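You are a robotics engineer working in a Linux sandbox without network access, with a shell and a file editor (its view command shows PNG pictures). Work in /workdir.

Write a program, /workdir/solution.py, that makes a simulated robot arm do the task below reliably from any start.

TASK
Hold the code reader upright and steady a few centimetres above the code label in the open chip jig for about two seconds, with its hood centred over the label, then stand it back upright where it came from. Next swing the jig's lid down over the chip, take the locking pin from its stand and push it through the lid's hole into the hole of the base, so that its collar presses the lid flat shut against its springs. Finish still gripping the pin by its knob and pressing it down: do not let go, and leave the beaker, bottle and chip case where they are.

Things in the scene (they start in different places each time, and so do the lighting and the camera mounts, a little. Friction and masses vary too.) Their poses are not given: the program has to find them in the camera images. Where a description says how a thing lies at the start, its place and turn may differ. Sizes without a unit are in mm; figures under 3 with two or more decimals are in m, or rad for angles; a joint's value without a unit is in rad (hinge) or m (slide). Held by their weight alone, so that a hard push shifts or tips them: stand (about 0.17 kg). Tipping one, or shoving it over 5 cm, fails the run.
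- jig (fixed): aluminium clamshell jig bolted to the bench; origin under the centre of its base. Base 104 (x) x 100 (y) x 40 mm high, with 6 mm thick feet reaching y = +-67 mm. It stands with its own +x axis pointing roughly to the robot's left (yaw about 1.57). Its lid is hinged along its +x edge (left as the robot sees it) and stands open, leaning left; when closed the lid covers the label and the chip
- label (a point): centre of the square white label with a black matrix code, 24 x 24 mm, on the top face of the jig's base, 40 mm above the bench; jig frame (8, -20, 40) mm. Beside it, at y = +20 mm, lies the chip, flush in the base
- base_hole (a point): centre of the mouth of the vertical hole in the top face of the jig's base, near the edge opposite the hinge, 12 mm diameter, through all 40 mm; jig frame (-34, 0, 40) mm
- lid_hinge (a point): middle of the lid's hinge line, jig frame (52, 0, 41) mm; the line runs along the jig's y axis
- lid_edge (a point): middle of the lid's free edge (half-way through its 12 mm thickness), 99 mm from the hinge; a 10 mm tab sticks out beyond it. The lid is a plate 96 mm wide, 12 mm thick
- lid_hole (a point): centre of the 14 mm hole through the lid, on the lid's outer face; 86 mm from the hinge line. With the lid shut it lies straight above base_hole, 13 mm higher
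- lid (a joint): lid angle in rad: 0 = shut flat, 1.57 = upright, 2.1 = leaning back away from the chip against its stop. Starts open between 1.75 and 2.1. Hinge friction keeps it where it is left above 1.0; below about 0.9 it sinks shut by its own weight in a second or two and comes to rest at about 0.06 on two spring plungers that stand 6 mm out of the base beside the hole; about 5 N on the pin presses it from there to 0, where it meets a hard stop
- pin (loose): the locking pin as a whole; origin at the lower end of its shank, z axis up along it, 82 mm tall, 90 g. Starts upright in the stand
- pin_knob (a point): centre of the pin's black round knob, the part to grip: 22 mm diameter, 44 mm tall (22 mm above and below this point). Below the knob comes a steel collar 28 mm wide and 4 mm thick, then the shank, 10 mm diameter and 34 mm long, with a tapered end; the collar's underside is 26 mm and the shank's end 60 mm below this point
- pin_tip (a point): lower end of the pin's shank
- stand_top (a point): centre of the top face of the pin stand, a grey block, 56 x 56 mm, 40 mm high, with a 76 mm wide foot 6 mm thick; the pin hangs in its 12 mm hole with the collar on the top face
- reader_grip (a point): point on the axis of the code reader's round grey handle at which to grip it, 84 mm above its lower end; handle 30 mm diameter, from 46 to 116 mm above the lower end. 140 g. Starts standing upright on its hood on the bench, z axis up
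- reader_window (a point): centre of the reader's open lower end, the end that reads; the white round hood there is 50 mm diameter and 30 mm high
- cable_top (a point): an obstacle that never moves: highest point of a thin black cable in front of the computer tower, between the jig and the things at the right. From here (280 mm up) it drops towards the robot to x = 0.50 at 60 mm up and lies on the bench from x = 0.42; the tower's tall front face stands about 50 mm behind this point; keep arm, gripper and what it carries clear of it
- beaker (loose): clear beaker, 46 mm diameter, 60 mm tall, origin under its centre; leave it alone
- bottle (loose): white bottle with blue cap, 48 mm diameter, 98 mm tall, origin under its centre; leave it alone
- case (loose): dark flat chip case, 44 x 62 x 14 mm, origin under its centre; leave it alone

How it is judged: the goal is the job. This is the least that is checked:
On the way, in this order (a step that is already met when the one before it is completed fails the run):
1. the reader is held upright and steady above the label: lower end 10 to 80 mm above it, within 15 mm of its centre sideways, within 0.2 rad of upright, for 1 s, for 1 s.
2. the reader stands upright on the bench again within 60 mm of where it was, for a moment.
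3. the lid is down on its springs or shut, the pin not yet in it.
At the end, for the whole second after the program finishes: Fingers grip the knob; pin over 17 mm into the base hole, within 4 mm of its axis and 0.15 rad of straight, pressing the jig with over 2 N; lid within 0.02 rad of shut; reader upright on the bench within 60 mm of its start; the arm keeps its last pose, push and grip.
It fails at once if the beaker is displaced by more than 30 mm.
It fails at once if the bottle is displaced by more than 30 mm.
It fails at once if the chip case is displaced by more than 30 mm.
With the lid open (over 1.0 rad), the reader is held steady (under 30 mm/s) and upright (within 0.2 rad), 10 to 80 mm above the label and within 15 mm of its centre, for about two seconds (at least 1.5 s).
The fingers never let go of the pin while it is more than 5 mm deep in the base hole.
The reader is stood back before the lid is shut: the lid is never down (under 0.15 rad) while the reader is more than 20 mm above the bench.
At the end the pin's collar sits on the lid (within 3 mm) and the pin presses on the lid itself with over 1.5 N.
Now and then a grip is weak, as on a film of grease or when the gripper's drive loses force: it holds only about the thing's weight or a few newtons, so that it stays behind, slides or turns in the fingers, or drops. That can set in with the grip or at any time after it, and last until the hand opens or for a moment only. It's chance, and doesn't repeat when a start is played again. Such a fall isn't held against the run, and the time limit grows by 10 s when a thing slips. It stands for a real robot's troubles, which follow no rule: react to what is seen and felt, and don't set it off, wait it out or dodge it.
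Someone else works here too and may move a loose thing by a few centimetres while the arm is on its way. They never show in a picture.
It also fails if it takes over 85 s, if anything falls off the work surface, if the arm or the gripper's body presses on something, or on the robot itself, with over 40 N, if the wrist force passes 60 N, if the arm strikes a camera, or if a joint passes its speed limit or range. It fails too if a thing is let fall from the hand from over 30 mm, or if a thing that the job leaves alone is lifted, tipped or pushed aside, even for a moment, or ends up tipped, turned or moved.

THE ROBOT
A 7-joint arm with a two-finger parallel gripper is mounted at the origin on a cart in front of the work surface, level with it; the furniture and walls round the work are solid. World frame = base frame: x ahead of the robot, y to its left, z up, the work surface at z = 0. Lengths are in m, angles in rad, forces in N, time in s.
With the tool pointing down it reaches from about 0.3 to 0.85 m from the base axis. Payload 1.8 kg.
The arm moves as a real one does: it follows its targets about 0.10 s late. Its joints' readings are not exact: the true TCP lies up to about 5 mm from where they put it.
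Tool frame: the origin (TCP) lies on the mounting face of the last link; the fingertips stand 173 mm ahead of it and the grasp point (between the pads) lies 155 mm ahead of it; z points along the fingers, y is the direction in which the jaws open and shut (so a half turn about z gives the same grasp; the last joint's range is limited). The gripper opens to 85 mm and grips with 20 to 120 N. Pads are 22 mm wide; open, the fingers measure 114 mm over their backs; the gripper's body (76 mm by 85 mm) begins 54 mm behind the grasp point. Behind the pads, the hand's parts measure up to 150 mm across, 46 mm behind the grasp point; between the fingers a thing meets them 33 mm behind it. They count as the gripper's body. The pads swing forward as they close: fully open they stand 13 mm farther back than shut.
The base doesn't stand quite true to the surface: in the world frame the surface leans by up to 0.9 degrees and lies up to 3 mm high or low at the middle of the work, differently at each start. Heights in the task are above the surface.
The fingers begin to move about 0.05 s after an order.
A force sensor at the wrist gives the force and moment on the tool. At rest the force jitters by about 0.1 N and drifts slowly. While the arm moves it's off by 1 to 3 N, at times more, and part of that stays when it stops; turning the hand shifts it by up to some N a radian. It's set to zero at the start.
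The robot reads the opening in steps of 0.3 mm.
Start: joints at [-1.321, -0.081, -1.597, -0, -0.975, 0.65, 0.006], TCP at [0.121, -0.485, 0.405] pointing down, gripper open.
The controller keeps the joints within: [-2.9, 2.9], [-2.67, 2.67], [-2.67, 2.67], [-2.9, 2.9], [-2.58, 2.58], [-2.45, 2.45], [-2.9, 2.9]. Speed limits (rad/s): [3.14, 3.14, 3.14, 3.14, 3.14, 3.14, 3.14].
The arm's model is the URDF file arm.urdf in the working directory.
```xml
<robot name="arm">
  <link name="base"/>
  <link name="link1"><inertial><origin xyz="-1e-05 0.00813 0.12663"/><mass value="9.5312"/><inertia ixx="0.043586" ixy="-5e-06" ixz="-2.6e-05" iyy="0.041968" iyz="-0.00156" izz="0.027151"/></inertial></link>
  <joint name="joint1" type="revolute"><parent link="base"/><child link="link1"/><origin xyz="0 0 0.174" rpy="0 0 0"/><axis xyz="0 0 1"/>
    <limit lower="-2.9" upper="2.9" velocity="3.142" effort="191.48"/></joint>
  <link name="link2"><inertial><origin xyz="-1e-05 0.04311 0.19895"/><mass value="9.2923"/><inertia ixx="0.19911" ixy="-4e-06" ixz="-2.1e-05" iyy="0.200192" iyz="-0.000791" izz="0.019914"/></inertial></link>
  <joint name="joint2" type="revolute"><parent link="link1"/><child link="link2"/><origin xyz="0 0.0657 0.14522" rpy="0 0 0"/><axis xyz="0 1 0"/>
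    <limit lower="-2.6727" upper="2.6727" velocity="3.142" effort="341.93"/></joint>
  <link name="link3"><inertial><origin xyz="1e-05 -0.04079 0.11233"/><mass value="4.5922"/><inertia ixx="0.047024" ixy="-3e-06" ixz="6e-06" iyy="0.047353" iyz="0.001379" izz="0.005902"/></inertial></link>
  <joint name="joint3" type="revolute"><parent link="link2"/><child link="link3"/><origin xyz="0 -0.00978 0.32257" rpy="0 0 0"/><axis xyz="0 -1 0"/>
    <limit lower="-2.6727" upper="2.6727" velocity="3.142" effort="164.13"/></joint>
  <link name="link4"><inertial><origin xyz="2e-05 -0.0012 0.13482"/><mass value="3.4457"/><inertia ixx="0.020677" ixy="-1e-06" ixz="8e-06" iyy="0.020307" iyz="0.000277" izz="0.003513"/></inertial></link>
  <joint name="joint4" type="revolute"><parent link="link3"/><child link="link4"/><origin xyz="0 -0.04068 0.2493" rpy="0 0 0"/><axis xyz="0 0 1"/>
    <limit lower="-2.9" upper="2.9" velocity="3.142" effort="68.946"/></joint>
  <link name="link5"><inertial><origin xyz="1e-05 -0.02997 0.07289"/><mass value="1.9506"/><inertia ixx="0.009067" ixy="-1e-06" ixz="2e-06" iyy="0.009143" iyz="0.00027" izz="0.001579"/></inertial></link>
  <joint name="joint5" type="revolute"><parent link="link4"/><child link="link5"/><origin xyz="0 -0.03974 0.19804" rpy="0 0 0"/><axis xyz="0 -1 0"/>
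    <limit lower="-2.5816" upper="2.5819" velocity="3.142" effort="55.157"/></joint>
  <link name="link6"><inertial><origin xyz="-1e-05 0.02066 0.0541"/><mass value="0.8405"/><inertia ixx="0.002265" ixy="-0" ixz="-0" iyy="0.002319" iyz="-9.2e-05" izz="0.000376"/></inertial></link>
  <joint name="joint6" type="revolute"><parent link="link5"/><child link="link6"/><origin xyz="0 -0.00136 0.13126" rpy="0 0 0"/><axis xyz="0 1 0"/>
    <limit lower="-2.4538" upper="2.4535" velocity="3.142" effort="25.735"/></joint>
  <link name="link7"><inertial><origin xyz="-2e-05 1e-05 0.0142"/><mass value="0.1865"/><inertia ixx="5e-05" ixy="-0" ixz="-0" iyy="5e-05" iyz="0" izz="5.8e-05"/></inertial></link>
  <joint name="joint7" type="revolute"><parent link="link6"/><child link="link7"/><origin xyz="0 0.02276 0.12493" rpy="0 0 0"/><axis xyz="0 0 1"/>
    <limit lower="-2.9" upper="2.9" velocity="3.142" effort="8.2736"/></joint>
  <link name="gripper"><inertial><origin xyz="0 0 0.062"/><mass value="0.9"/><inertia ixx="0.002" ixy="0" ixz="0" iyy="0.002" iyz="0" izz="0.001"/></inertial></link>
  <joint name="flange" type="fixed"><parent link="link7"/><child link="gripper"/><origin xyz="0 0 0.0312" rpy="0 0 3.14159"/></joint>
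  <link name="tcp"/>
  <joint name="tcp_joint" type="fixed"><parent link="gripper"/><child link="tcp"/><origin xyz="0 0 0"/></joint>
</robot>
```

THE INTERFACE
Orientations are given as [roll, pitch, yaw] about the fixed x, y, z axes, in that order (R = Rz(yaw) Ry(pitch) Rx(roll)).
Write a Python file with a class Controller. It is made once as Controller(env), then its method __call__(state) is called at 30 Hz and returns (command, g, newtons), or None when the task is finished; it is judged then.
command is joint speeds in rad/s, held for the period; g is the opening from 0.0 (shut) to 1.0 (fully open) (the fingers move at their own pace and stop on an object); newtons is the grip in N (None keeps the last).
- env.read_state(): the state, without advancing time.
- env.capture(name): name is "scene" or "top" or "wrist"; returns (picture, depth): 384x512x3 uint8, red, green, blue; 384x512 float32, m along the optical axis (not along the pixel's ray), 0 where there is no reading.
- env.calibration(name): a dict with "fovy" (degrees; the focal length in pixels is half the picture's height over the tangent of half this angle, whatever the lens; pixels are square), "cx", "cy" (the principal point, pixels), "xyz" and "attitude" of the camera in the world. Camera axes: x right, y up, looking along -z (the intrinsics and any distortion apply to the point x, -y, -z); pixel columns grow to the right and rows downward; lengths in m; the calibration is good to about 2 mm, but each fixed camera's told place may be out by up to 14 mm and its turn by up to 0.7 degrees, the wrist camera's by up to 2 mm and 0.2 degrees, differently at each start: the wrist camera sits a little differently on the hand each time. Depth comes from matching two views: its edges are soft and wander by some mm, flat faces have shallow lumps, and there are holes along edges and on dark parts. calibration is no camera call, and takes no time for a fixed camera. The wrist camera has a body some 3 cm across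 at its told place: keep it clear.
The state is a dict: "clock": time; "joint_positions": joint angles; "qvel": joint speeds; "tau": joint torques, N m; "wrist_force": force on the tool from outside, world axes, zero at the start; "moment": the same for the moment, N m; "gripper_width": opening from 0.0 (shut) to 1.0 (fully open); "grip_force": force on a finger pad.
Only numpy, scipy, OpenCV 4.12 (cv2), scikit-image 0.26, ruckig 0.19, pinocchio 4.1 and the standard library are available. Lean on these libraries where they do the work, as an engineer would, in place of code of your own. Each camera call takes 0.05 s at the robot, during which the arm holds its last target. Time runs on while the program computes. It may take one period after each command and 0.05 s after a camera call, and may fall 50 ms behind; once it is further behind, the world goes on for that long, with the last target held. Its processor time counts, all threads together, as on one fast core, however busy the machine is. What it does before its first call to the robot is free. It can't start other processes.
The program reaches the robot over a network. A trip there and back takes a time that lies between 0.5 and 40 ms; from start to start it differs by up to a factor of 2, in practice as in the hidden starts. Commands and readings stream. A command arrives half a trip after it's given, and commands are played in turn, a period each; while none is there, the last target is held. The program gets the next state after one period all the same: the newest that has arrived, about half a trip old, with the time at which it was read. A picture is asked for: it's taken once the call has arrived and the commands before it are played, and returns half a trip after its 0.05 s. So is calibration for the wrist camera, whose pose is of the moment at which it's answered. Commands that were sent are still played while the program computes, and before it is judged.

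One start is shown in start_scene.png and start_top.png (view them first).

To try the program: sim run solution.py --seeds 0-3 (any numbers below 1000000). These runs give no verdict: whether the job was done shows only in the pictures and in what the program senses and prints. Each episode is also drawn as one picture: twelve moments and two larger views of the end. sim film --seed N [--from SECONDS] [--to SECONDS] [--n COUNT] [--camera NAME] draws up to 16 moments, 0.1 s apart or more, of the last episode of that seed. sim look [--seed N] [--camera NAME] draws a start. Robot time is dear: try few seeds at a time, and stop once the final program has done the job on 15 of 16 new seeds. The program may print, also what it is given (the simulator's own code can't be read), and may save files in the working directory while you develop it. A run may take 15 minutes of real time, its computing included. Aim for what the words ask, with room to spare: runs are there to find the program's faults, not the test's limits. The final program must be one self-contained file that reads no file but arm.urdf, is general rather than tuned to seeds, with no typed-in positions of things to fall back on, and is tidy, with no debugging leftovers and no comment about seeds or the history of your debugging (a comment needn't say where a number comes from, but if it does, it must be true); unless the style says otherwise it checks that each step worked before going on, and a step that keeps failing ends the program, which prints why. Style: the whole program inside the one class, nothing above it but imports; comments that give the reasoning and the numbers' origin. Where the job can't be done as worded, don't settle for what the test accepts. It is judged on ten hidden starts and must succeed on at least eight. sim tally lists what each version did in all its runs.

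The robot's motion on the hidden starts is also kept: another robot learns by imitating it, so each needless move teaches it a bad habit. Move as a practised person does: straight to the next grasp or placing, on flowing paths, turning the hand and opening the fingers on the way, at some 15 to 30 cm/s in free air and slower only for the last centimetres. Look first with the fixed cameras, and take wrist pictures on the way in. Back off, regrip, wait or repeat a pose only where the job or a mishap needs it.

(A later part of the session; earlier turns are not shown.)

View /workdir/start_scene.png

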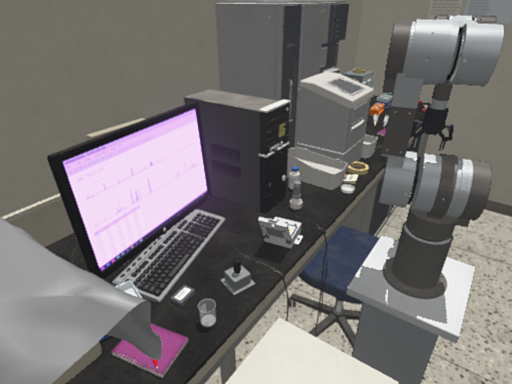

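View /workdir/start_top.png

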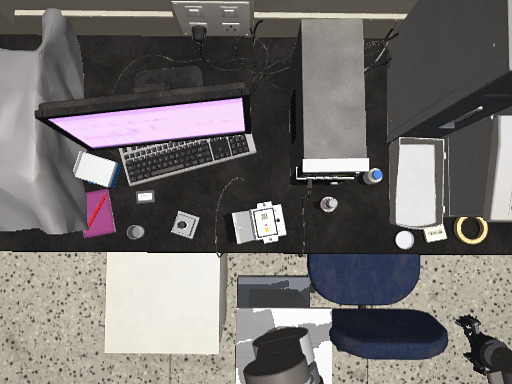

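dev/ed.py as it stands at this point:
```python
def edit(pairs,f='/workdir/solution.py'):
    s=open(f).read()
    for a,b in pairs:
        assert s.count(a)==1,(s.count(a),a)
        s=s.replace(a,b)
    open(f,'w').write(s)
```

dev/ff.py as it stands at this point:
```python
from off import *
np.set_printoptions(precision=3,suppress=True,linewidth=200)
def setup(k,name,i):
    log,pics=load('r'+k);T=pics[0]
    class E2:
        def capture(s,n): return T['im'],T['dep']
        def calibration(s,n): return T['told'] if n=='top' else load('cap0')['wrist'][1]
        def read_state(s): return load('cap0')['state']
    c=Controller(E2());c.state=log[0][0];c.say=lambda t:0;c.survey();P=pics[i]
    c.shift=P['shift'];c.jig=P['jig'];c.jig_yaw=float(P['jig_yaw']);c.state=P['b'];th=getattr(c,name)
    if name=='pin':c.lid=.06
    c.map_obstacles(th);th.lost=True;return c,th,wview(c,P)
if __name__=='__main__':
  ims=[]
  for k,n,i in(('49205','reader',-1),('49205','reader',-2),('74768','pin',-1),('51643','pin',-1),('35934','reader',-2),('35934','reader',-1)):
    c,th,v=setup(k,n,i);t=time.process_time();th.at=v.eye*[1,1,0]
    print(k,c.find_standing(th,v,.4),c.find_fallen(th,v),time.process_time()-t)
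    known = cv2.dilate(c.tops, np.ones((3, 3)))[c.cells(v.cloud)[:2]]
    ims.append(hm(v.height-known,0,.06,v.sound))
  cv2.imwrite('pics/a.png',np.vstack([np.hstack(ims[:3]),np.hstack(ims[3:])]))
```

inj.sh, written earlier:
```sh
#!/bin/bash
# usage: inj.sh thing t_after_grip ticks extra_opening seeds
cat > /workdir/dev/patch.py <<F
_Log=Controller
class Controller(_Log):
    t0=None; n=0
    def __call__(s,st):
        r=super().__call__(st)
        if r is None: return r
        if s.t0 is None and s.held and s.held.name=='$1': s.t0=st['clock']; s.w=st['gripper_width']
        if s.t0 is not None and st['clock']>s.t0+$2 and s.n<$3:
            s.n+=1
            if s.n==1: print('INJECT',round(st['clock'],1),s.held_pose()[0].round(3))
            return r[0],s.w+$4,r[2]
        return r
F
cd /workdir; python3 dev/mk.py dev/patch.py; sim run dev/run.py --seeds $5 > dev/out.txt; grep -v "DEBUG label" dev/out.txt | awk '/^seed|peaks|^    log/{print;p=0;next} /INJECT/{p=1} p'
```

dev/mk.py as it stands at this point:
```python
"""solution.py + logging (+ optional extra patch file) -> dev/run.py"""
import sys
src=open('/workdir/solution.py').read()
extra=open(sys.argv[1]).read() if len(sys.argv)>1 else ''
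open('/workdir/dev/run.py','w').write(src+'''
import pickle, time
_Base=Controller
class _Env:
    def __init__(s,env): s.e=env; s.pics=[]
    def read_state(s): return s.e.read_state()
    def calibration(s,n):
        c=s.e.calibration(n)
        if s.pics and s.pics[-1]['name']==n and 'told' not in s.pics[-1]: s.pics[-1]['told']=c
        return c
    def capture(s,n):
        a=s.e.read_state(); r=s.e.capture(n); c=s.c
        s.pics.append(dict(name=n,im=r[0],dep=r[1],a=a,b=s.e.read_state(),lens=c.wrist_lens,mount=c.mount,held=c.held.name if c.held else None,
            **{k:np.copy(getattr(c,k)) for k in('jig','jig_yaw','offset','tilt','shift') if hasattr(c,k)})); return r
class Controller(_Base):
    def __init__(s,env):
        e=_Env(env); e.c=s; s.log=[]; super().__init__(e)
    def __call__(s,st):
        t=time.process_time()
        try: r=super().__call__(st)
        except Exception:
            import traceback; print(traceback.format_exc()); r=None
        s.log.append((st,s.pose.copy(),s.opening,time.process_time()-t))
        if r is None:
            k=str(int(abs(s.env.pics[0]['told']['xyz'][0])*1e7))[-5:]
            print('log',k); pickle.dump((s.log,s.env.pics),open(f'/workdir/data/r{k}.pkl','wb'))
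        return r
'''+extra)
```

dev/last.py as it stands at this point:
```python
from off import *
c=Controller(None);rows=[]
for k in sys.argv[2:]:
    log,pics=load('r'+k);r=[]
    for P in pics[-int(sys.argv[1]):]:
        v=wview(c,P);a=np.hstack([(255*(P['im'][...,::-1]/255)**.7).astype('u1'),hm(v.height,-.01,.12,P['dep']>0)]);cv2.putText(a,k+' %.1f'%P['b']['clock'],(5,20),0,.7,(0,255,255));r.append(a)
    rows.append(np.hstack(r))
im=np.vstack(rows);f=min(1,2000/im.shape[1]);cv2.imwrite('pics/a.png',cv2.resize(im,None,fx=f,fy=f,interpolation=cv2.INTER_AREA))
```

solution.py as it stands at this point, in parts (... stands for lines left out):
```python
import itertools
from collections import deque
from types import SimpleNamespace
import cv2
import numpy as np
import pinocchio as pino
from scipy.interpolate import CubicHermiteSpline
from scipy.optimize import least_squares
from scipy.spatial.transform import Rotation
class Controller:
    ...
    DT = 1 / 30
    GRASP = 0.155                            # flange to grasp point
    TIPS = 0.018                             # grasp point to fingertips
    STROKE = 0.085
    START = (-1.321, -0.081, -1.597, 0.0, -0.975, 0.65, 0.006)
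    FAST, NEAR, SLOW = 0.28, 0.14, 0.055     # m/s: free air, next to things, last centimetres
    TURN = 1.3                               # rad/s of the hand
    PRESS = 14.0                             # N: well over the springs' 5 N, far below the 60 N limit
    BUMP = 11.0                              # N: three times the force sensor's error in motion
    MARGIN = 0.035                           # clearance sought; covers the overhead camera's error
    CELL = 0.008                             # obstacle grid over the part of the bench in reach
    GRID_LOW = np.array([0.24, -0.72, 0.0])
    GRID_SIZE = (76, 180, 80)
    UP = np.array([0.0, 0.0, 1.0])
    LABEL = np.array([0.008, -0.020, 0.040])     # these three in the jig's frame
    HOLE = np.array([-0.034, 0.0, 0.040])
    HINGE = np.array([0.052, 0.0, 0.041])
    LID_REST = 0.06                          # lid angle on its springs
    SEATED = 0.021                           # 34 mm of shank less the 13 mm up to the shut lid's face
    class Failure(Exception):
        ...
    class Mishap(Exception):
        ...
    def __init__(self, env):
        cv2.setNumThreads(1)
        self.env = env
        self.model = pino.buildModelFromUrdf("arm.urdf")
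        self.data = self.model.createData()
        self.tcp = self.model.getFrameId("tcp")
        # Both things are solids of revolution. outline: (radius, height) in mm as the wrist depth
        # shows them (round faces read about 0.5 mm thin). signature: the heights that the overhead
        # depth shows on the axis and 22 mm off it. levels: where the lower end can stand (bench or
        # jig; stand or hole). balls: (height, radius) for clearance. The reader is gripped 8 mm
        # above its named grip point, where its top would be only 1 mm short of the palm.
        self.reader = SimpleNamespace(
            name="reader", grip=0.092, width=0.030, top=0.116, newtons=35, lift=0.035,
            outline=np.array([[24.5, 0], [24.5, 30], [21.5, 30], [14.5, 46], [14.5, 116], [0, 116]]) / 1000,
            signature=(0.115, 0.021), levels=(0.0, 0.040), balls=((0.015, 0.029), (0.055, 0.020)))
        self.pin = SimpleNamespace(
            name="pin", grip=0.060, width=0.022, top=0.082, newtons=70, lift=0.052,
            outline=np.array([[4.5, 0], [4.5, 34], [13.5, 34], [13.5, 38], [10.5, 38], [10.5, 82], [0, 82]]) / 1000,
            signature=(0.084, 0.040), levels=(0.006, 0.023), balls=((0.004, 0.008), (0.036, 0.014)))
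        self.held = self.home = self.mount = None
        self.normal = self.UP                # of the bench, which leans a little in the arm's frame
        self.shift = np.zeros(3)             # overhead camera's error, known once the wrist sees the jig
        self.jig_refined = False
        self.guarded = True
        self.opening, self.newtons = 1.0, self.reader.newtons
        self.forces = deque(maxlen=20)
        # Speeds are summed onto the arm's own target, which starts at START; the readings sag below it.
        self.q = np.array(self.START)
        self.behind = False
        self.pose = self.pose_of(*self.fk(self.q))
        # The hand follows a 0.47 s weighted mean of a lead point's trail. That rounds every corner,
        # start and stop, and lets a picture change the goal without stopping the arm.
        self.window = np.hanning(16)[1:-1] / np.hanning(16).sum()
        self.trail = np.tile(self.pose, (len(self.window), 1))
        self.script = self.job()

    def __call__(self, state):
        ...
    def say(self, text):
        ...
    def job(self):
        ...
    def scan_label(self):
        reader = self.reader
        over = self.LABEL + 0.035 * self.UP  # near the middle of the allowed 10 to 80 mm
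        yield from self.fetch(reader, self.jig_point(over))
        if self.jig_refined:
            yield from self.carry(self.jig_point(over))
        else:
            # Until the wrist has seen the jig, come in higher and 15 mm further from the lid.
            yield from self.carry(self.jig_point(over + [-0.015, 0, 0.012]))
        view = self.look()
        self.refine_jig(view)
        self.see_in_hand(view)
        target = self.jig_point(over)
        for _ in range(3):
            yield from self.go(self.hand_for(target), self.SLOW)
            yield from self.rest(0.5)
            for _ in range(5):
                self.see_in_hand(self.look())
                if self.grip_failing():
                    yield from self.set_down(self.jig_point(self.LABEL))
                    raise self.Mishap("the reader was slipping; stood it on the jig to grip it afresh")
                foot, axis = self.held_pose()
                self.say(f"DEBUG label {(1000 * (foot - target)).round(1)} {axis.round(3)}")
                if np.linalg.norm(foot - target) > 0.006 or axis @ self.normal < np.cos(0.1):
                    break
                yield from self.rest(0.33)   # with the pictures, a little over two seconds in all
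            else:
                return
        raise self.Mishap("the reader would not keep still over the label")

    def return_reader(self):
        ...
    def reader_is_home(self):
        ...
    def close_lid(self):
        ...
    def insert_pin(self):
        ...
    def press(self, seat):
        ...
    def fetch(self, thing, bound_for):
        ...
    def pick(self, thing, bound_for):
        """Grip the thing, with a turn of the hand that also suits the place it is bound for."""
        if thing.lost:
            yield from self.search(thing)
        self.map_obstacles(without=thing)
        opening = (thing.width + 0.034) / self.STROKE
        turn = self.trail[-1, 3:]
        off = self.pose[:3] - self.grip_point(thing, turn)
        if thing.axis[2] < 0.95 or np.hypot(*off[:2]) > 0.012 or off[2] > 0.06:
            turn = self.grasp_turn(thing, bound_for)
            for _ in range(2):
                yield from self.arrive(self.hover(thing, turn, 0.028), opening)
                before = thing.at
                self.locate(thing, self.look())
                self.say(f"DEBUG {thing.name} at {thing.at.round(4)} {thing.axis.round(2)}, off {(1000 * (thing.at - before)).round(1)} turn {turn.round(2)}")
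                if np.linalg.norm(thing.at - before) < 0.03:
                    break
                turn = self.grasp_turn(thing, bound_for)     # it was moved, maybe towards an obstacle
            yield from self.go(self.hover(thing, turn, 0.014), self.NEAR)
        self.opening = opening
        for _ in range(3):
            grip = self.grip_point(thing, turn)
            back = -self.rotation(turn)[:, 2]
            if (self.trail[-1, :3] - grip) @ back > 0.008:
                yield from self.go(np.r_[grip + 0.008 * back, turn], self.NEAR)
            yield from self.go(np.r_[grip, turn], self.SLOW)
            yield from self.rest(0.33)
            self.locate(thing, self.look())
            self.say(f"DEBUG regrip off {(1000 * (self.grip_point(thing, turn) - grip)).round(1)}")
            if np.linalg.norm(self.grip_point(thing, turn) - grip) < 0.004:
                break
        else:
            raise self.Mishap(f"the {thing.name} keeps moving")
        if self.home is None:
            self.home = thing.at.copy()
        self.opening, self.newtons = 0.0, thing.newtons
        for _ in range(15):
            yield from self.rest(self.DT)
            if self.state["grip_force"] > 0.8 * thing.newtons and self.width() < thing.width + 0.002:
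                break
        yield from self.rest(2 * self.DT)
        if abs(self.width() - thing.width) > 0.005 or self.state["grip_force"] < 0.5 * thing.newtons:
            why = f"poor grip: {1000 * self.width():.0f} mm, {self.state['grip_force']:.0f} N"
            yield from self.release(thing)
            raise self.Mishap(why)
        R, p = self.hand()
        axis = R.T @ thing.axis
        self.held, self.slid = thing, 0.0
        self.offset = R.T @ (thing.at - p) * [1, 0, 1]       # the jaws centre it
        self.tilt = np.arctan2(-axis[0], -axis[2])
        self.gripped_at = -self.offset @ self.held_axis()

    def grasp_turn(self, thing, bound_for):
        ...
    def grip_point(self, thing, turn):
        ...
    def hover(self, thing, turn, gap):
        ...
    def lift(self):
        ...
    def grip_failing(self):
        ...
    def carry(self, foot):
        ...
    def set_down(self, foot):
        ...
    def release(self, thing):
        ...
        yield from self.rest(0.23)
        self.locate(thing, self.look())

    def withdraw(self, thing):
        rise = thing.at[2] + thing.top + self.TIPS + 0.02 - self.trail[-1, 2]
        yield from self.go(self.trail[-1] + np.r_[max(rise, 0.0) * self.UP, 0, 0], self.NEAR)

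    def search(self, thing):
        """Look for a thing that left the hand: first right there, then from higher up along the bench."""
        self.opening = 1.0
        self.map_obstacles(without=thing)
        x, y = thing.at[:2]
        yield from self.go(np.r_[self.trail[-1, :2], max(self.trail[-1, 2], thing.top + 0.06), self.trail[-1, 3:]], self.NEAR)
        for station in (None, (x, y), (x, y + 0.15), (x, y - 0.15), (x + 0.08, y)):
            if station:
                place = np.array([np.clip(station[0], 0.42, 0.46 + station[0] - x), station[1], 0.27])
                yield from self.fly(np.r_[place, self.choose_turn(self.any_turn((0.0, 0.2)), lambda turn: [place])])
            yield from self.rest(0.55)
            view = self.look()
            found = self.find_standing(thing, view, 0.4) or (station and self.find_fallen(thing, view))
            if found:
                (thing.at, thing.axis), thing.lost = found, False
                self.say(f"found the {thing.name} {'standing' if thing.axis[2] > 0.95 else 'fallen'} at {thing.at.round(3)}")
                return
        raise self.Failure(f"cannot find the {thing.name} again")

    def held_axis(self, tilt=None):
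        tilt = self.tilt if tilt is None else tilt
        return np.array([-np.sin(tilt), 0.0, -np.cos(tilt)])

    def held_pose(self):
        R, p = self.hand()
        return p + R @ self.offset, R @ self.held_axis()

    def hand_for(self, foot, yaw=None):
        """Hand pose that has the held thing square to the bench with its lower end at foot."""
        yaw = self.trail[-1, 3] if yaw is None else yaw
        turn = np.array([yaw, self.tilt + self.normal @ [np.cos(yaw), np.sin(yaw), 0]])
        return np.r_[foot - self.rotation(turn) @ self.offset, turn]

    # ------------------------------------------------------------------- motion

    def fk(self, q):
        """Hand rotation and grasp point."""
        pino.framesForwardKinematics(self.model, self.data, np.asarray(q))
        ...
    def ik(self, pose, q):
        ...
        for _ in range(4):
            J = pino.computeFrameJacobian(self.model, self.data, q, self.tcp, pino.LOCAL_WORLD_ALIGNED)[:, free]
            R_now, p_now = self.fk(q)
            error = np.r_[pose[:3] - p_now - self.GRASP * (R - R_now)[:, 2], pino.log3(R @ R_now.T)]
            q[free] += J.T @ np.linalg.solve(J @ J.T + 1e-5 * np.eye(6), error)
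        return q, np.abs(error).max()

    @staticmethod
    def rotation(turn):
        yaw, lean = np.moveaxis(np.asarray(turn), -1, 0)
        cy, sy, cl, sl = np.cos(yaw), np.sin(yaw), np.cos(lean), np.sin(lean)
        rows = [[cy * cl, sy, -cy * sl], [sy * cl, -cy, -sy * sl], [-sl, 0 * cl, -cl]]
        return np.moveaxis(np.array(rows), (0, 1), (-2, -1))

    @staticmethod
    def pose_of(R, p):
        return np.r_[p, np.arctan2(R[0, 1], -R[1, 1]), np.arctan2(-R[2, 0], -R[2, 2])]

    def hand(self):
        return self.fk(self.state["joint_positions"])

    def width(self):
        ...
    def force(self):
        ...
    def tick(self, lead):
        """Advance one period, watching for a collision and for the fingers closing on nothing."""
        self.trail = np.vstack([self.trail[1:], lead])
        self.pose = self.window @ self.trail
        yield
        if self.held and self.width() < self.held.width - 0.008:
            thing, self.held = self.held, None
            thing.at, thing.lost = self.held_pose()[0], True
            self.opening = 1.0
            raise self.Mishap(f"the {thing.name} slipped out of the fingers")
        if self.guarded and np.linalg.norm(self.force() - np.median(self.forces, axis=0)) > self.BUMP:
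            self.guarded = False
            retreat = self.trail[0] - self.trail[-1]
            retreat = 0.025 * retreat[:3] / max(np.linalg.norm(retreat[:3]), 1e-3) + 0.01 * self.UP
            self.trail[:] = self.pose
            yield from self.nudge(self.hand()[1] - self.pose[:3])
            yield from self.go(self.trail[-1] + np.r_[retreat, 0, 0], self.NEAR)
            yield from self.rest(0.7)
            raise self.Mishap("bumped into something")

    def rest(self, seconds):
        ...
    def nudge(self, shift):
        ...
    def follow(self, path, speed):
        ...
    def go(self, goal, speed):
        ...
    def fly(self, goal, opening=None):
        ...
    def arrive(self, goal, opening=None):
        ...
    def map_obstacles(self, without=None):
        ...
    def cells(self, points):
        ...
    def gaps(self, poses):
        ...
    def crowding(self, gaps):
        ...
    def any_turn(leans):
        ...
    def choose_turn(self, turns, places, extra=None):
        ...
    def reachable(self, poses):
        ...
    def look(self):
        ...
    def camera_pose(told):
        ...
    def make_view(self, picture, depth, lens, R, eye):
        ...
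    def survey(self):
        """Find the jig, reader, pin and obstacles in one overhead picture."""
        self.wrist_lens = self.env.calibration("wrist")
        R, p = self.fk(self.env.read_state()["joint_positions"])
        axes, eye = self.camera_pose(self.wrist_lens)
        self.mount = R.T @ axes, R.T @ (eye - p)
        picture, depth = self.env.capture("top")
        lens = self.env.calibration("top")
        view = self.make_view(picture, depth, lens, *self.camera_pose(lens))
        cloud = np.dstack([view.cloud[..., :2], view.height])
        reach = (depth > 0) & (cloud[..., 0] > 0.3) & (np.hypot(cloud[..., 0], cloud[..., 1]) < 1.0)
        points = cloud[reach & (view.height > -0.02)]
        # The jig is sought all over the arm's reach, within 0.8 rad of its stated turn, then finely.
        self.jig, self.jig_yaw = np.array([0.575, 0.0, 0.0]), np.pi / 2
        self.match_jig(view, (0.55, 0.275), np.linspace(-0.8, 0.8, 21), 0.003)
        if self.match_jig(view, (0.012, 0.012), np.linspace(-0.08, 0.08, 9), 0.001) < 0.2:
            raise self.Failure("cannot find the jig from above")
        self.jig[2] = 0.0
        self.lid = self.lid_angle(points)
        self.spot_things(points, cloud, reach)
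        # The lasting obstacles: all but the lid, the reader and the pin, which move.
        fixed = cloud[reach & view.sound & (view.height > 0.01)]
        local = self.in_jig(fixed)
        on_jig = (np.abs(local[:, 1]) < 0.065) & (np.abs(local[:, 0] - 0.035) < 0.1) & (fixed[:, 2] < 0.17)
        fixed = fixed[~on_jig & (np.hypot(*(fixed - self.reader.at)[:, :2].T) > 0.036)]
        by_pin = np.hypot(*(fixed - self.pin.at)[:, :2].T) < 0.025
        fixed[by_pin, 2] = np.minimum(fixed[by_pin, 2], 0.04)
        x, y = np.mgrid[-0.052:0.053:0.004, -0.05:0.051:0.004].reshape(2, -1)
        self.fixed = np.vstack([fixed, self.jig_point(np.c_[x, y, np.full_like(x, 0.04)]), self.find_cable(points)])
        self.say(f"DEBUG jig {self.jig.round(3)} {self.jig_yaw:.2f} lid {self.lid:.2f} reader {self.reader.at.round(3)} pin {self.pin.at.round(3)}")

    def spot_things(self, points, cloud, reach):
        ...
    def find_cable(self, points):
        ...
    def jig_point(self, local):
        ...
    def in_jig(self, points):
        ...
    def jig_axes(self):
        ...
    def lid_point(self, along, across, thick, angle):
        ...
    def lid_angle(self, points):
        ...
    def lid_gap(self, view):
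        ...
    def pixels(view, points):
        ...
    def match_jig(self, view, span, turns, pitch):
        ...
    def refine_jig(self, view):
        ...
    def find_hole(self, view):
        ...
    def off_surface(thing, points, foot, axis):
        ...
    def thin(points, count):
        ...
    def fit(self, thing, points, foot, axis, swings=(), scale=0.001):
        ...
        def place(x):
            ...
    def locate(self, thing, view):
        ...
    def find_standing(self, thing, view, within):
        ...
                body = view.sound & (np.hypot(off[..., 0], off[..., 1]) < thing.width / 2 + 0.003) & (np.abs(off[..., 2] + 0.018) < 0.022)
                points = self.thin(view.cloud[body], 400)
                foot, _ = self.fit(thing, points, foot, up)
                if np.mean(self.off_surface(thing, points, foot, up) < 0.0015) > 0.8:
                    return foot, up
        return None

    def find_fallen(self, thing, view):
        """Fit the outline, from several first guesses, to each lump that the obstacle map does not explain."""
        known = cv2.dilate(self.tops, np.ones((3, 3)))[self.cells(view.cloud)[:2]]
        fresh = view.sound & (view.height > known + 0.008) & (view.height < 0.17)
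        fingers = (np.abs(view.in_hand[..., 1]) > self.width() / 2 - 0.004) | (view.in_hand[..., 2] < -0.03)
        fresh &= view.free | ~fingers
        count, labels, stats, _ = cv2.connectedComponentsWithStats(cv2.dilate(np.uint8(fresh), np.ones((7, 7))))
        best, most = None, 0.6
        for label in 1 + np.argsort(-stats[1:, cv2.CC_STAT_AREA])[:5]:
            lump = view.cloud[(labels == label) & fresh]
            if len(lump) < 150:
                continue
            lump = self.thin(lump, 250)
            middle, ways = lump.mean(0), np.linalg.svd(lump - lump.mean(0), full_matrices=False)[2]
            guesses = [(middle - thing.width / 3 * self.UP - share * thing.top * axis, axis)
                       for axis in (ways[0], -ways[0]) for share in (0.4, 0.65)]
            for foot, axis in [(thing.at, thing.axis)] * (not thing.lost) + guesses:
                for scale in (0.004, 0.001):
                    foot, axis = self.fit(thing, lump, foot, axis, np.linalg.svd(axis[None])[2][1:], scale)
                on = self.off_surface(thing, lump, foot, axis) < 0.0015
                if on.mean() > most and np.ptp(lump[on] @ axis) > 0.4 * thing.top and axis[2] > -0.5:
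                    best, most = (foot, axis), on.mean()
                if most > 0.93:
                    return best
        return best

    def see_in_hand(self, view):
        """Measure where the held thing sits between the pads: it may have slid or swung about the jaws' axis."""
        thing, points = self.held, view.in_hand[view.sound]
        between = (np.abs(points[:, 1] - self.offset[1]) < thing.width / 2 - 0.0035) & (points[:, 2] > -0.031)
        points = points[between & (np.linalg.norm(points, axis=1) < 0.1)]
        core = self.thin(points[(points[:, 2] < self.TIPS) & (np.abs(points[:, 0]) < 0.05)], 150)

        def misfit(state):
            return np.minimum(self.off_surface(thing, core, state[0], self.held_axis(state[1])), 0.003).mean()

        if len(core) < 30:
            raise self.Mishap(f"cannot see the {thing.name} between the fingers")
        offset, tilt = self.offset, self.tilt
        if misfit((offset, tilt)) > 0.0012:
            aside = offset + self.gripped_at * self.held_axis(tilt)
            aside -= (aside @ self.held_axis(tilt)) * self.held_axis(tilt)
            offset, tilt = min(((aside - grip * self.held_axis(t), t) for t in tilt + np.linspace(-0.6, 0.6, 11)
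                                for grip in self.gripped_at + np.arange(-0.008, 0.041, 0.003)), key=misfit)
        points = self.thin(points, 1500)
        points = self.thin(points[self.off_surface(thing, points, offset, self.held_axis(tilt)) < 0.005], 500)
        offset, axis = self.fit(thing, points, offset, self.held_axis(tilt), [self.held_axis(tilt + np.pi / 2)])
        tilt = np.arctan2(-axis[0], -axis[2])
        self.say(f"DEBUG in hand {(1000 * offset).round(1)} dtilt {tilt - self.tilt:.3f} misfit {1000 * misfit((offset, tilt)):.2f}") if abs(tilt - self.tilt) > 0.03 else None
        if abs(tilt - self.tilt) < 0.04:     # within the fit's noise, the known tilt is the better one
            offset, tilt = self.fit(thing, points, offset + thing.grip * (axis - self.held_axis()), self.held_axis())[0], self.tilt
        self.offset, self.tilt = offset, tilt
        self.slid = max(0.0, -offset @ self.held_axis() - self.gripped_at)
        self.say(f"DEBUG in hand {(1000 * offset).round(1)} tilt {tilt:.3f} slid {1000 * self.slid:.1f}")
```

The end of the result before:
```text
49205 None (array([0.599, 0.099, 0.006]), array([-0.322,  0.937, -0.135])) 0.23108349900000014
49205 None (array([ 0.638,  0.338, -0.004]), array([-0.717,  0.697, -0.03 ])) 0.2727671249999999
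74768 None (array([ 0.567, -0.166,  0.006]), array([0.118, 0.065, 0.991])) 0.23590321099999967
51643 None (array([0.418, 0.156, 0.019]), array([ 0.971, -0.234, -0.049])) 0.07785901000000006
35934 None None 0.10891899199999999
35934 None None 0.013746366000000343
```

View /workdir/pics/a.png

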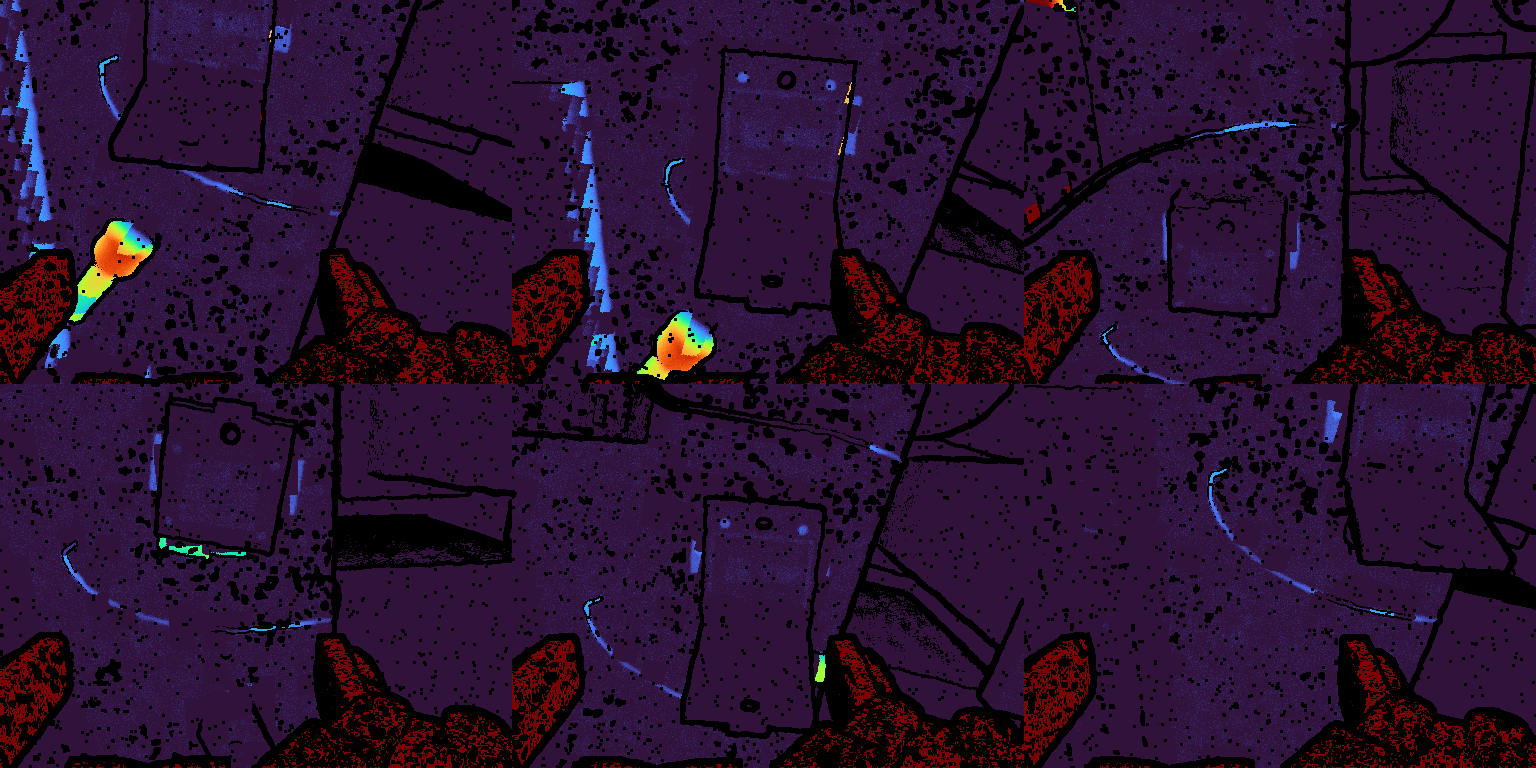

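```bash
cd /workdir; python3 - <<'E'
import sys;sys.path.insert(0,'dev')
from ed import edit
s=open('solution.py').read()
a=s.index("    def find_fallen(");b=s.index("    def see_in_hand(")
c=s.index("    def search(");d=s.index("    def held_axis(")
edit([
(s[a:b],'''    def lumps(self, view, seen, least):
        """Groups of points that stand out of the obstacle map, largest first."""
        known = cv2.dilate(self.tops, np.ones((3, 3)))[self.cells(view.cloud)[:2]]
        fresh = seen & (view.height > known + 0.011) & (view.height < 0.17) & (view.cloud[..., 0] > 0.3)
        _, labels, stats, _ = cv2.connectedComponentsWithStats(cv2.dilate(np.uint8(fresh), np.ones((5, 5))))
        lumps = [view.cloud[(labels == label) & fresh] for label in 1 + np.argsort(-stats[1:, cv2.CC_STAT_AREA])[:8]]
        return [lump for lump in lumps if len(lump) >= least]

    def find_fallen(self, thing, view):
        """Fit the outline, from several first guesses, to each unexplained lump; keep what the depth bears out."""
        between = (np.abs(view.in_hand[..., 1]) < self.width() / 2 - 0.004) & (view.in_hand[..., 2] > -0.03)
        best, most = None, 0.3
        for lump in self.lumps(view, view.free | (view.sound & between), 150)[:4]:
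            lump = self.thin(lump, 250)
            middle, long = lump.mean(0), np.linalg.svd(lump - lump.mean(0), full_matrices=False)[2][0]
            across = np.cross(long, self.UP)
            guesses = [(middle - thing.width / 3 * self.UP - share * thing.top * axis, axis)
                       for axis in (long, -long, across, -across) for share in (0.35, 0.7)]
            for foot, axis in [(thing.at, thing.axis)] * (not thing.lost) + guesses:
                for scale in (0.004, 0.001):
                    foot, axis = self.fit(thing, lump, foot, axis, np.linalg.svd(axis[None])[2][1:], scale)
                score = self.borne_out(thing, view, foot, axis)
                if score > most and axis[2] > -0.5:
                    best, most = (foot, axis), score
                if most > 0.65:
                    return best
        return best

    def borne_out(self, thing, view, foot, axis):
        """Share of the surface facing the camera that the depth shows, less thrice the share it sees through."""
        sides = np.diff(thing.outline, axis=0)
        lengths = np.linalg.norm(sides, axis=1)
        index, share = np.array([(k, s) for k, n in enumerate(lengths) for s in np.arange(0.001, n, 0.003) / n]).T
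        index = index.astype(int)
        radius, height = (thing.outline[index] + share[:, None] * sides[index]).T[..., None, None]
        wider, higher = (sides / lengths[:, None])[index].T[..., None, None]
        angle = np.linspace(0, 2 * np.pi, 24, endpoint=False)
        out = np.c_[np.cos(angle), np.sin(angle)] @ np.linalg.svd(axis[None])[2][1:]
        points, normals = foot + radius * out + height * axis, higher * out - wider * axis
        towards = view.eye - points
        facing = (normals * towards).sum(2) > 0.4 * np.linalg.norm(towards, axis=2)
        depth = cv2.remap(view.depth, self.pixels(view, points), None, cv2.INTER_NEAREST)
        beyond = np.where(depth > 0, depth + towards @ view.R[:, 2], np.nan)[facing]
        return np.mean(np.abs(beyond) < 0.002) - 3 * np.mean(beyond > 0.004)

'''),
(s[c:d],'''    def search(self, thing):
        """Look for a thing that left the hand: right there, then from above, then wherever the bench has changed."""
        self.opening = 1.0
        self.map_obstacles(without=thing)
        rise = max(0.0, thing.top + 0.06 - self.trail[-1, 2])
        yield from self.go(self.trail[-1] + [0, 0, rise, 0, 0], self.NEAR)
        yield from self.rest(0.4)
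        found = self.find_standing(thing, self.look(), 0.2)
        for spot in () if found else self.likely_spots(thing):
            place = np.array([np.clip(spot[0], 0.40, 0.50), spot[1], 0.25])
            yield from self.fly(np.r_[place, self.choose_turn(self.any_turn((0.0, 0.25)), lambda turn: [place])])
            yield from self.rest(0.5)
            view = self.look()
            found = self.find_standing(thing, view, 0.3) or self.find_fallen(thing, view)
            if found:
                break
        if not found:
            raise self.Failure(f"cannot find the {thing.name} again")
        (thing.at, thing.axis), thing.lost = found, False
        self.say(f"found the {thing.name} {'standing' if thing.axis[2] > 0.95 else 'fallen'} at {thing.at.round(3)}")

    def likely_spots(self, thing):
        last = thing.at[:2]
        yield last
        view = self.look_down()
        view.cloud = view.cloud + self.shift
        spots = [np.median(lump[:, :2], axis=0) for lump in self.lumps(view, view.depth > 0, 25)
                 if np.ptp(lump[:, :2], axis=0).max() < 0.15 and lump[:, 2].max() < thing.top + 0.02]
        spots = sorted((spot for spot in spots if np.hypot(*(spot - last)) < 0.3), key=lambda spot: np.hypot(*(spot - last)))
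        yield from spots[:2]
        yield from (last + [0, 0.13], last - [0, 0.13])      # the arm hides part of the bench from above

'''),
('''        picture, depth = self.env.capture("top")
        lens = self.env.calibration("top")
        view = self.make_view(picture, depth, lens, *self.camera_pose(lens))
''','''        view = self.look_down()
'''),
("reach = (depth > 0) &","reach = (view.depth > 0) &"),
('''    @staticmethod
    def camera_pose(''','''    def look_down(self):
        lens = self.env.calibration("top")
        return self.make_view(*self.env.capture("top"), lens, *self.camera_pose(lens))

    @staticmethod
    def camera_pose('''),
("np.array([[24.5, 0], [24.5, 30]","np.array([[0, 0], [24.5, 0], [24.5, 30]"),
("""                    break
                yield from self.rest(0.33)""","""                    break
                yield from self.rest(0.33)"""),
("""            thing.at, thing.lost = self.held_pose()[0], True
""","""            # The fingers take some 0.2 s to close on nothing: it fell from further back on the path.
            thing.at, thing.lost = self.hand()[1] - 0.5 * (self.trail[-1] - self.trail[0])[:3], True
"""),
])
edit([("""        if s.pics and s.pics[-1]['name']==n and 'told' not in s.pics[-1]: s.pics[-1]['told']=c
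""","""        s.told=c
"""),("s.pics.append(dict(name=n,","s.pics.append(dict(name=n,told=s.told,")],'dev/mk.py')
edit([("    for P in pics[-int(sys.argv[1]):]:","    for P in [P for P in pics if P['name']=='wrist'][-int(sys.argv[1]):]:")],'dev/last.py')
E
python3 dev/ff.py
```

```text
49205 None (array([0.526, 0.294, 0.028]), array([ 0.414,  0.902, -0.127])) 0.06553393499999993
49205 None None 0.532992605
74768 None None 0.51939899
51643 None None 0.18468836
35934 None None 0.15058242799999988
35934 None None 0.013966324000000085
```

```bash
cd /workdir; dev/inj.sh reader 1.5 8 0.2 9-10 | grep -v "in hand"; dev/inj.sh pin 1.5 8 0.15 11-12| grep -v "in hand"
```

```text
seed 9: ran (16.06 s, 0.3 s of it while the program computed)
  peaks (forces smoothed over 0.04 s; joint_speed as a share of its limit): {'wrist_N': 8.26, 'joint_speed': 0.67}
    INJECT 6.9 [0.476 0.296 0.125]
      7.4 s  scan label: the reader slipped out of the fingers
      8.2 s  DEBUG turn [-1.3  0. ] gaps [[0.042, 0.042, 0.052]]
      8.2 s  DEBUG fly 0.13 bows [0. 0.] [0. 0.] gap 0.042 ends 0.042 0.042
      9.2 s  found the reader fallen at [0.53  0.294 0.028]
      9.2 s  DEBUG turn [-1.99 -0.2 ] gaps [[0.012, 0.028, 0.03]]
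      9.2 s  DEBUG fly 0.23 bows [0. 0.] [0. 0.] gap 0.041 ends 0.042 0.041
     10.5 s  DEBUG reader at [0.5286 0.2949 0.0276] [ 0.4   0.91 -0.12], off [-0.9  1.  -0.3] turn [-1.99 -0.2 ]
     11.4 s  DEBUG regrip off [ 0.2  0.5 -0. ]
     12.5 s  DEBUG turn [-2.3   1.49] gaps [[0.025, 0.033, 0.034]]
     12.5 s  DEBUG fly 0.47 bows [-0.13  0.19] [0.   0.19] gap 0.025 ends 0.032 0.025
     14.8 s  stopped: cannot see the bench
    log 49205
seed 10: ran (11.65 s, 0.37 s of it while the program computed)
  peaks (forces smoothed over 0.04 s; joint_speed as a share of its limit): {'wrist_N': 2.56, 'joint_speed': 0.26}
    INJECT 5.1 [ 0.464 -0.193  0.08 ]
      5.6 s  scan label: the reader slipped out of the fingers
      6.4 s  DEBUG turn [-1.7  0. ] gaps [[0.042, 0.042, 0.052]]
      6.4 s  DEBUG fly 0.17 bows [-0.06  0.  ] [0. 0.] gap 0.039 ends 0.042 0.042
      7.6 s  DEBUG turn [-1.7  0. ] gaps [[0.042, 0.042, 0.052]]
      7.6 s  DEBUG fly 0.13 bows [0. 0.] [0. 0.] gap 0.033 ends 0.042 0.042
      8.7 s  DEBUG turn [-1.7  0. ] gaps [[0.042, 0.042, 0.052]]
      8.7 s  DEBUG fly 0.26 bows [0. 0.] [0. 0.] gap 0.033 ends 0.042 0.042
     10.2 s  stopped: cannot find the reader again
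    log 56961
seed 9 drawn, picture: /workdir/pics/film_35_9.png
seed 10 drawn, picture: /workdir/pics/film_35_10.png
seed 11: ran (25.56 s, 0.6 s of it while the program computed)
  peaks (forces smoothed over 0.04 s; joint_speed as a share of its limit): {'wrist_N': 5.54, 'joint_speed': 0.34}
    INJECT 21.6 [ 0.448 -0.147  0.097]
     22.0 s  insert pin: the pin slipped out of the fingers
     22.8 s  DEBUG turn [-1.6  0. ] gaps [[0.042, 0.042, 0.052]]
     22.8 s  DEBUG fly 0.16 bows [-0.06  0.05] [0. 0.] gap 0.029 ends 0.032 0.042
     24.0 s  found the pin fallen at [ 0.406 -0.032  0.015]
     24.0 s  stopped: no turn of the hand fits here
    log 49390
seed 12: ran (31.53 s, 1.02 s of it while the program computed)
  peaks (forces smoothed over 0.04 s; joint_speed as a share of its limit): {'wrist_N': 9.06, 'joint_speed': 0.38}
    INJECT 21.1 [0.51  0.272 0.11 ]
     21.5 s  insert pin: the pin slipped out of the fingers
     22.3 s  DEBUG turn [-1.6  0. ] gaps [[0.042, 0.042, 0.052]]
     22.3 s  DEBUG fly 0.18 bows [0. 0.] [0. 0.] gap 0.042 ends 0.042 0.042
     23.5 s  found the pin fallen at [0.476 0.21  0.021]
     23.5 s  DEBUG turn [-1.61  0.2 ] gaps [[0.011, 0.025, 0.03]]
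     23.5 s  DEBUG fly 0.16 bows [0. 0.] [0. 0.] gap 0.034 ends 0.042 0.034
     24.7 s  DEBUG pin at [0.4756 0.211  0.021 ] [-0.04 -1.   -0.06], off [-0.1  0.9  0.1] turn [-1.61  0.2 ]
     25.8 s  DEBUG regrip off [-0.1 -0.2 -0.7]
     27.2 s  DEBUG turn [-1.6  -1.43] gaps [[0.008, 0.034, 0.042]]
     27.2 s  DEBUG fly 0.17 bows [0.   0.05] [0.   0.05] gap 0.032 ends 0.037 0.032
     29.0 s  insert pin: cannot see the lid's face
     29.3 s  DEBUG turn [-1.6  -1.43] gaps [[0.008, 0.034, 0.042]]
     29.4 s  insert pin: cannot see the lid's face
     29.7 s  DEBUG turn [-1.6  -1.43] gaps [[0.008, 0.034, 0.042]]
     29.8 s  insert pin: cannot see the lid's face
     30.1 s  DEBUG turn [-1.6  -1.43] gaps [[0.008, 0.034, 0.042]]
     30.2 s  insert pin: cannot see the lid's face
     30.2 s  stopped: 'insert pin' failed five times
    log 25021
seed 11 drawn, picture: /workdir/pics/film_37_11.png
seed 12 drawn, picture: /workdir/pics/film_37_12.png
```

```bash
cd /workdir; python3 dev/last.py 3 49205 56961 49390 25021; python3 -c "
import cv2,numpy as np
cv2.imwrite('pics/b.png',np.vstack([np.hstack([cv2.imread(f'pics/film_{a}.png')[675:,600:] for a in r]+[cv2.resize(cv2.imread(f'pics/film_{r[k]}.png')[450:675,900:],None,fx=2,fy=2)]) for r,k in ((('35_9','35_10'),0),(('37_11','37_12'),1))]))"
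```

View /workdir/pics/a.png

View /workdir/pics/b.png

```text
Traceback (most recent call last):
  File "/workdir/dev/last.py", line 6, in <module>
    v=wview(c,P);a=np.hstack([(255*(P['im'][...,::-1]/255)**.7).astype('u1'),hm(v.height,-.01,.12,P['dep']>0)]);cv2.putText(a,k+' %.1f'%P['b']['clock'],(5,20),0,.7,(0,255,255));r.append(a)
  File "/workdir/dev/off.py", line 13, in wview
    v=c.make_view(P['im'],P['dep'],c.wrist_lens,R@c.mount[0],p+R@c.mount[1]);v.in_hand=(v.cloud-p)@R
  File "/workdir/solution.py", line 637, in make_view
    raise self.Failure("cannot see the bench")
solution.Controller.Failure: cannot see the bench
```

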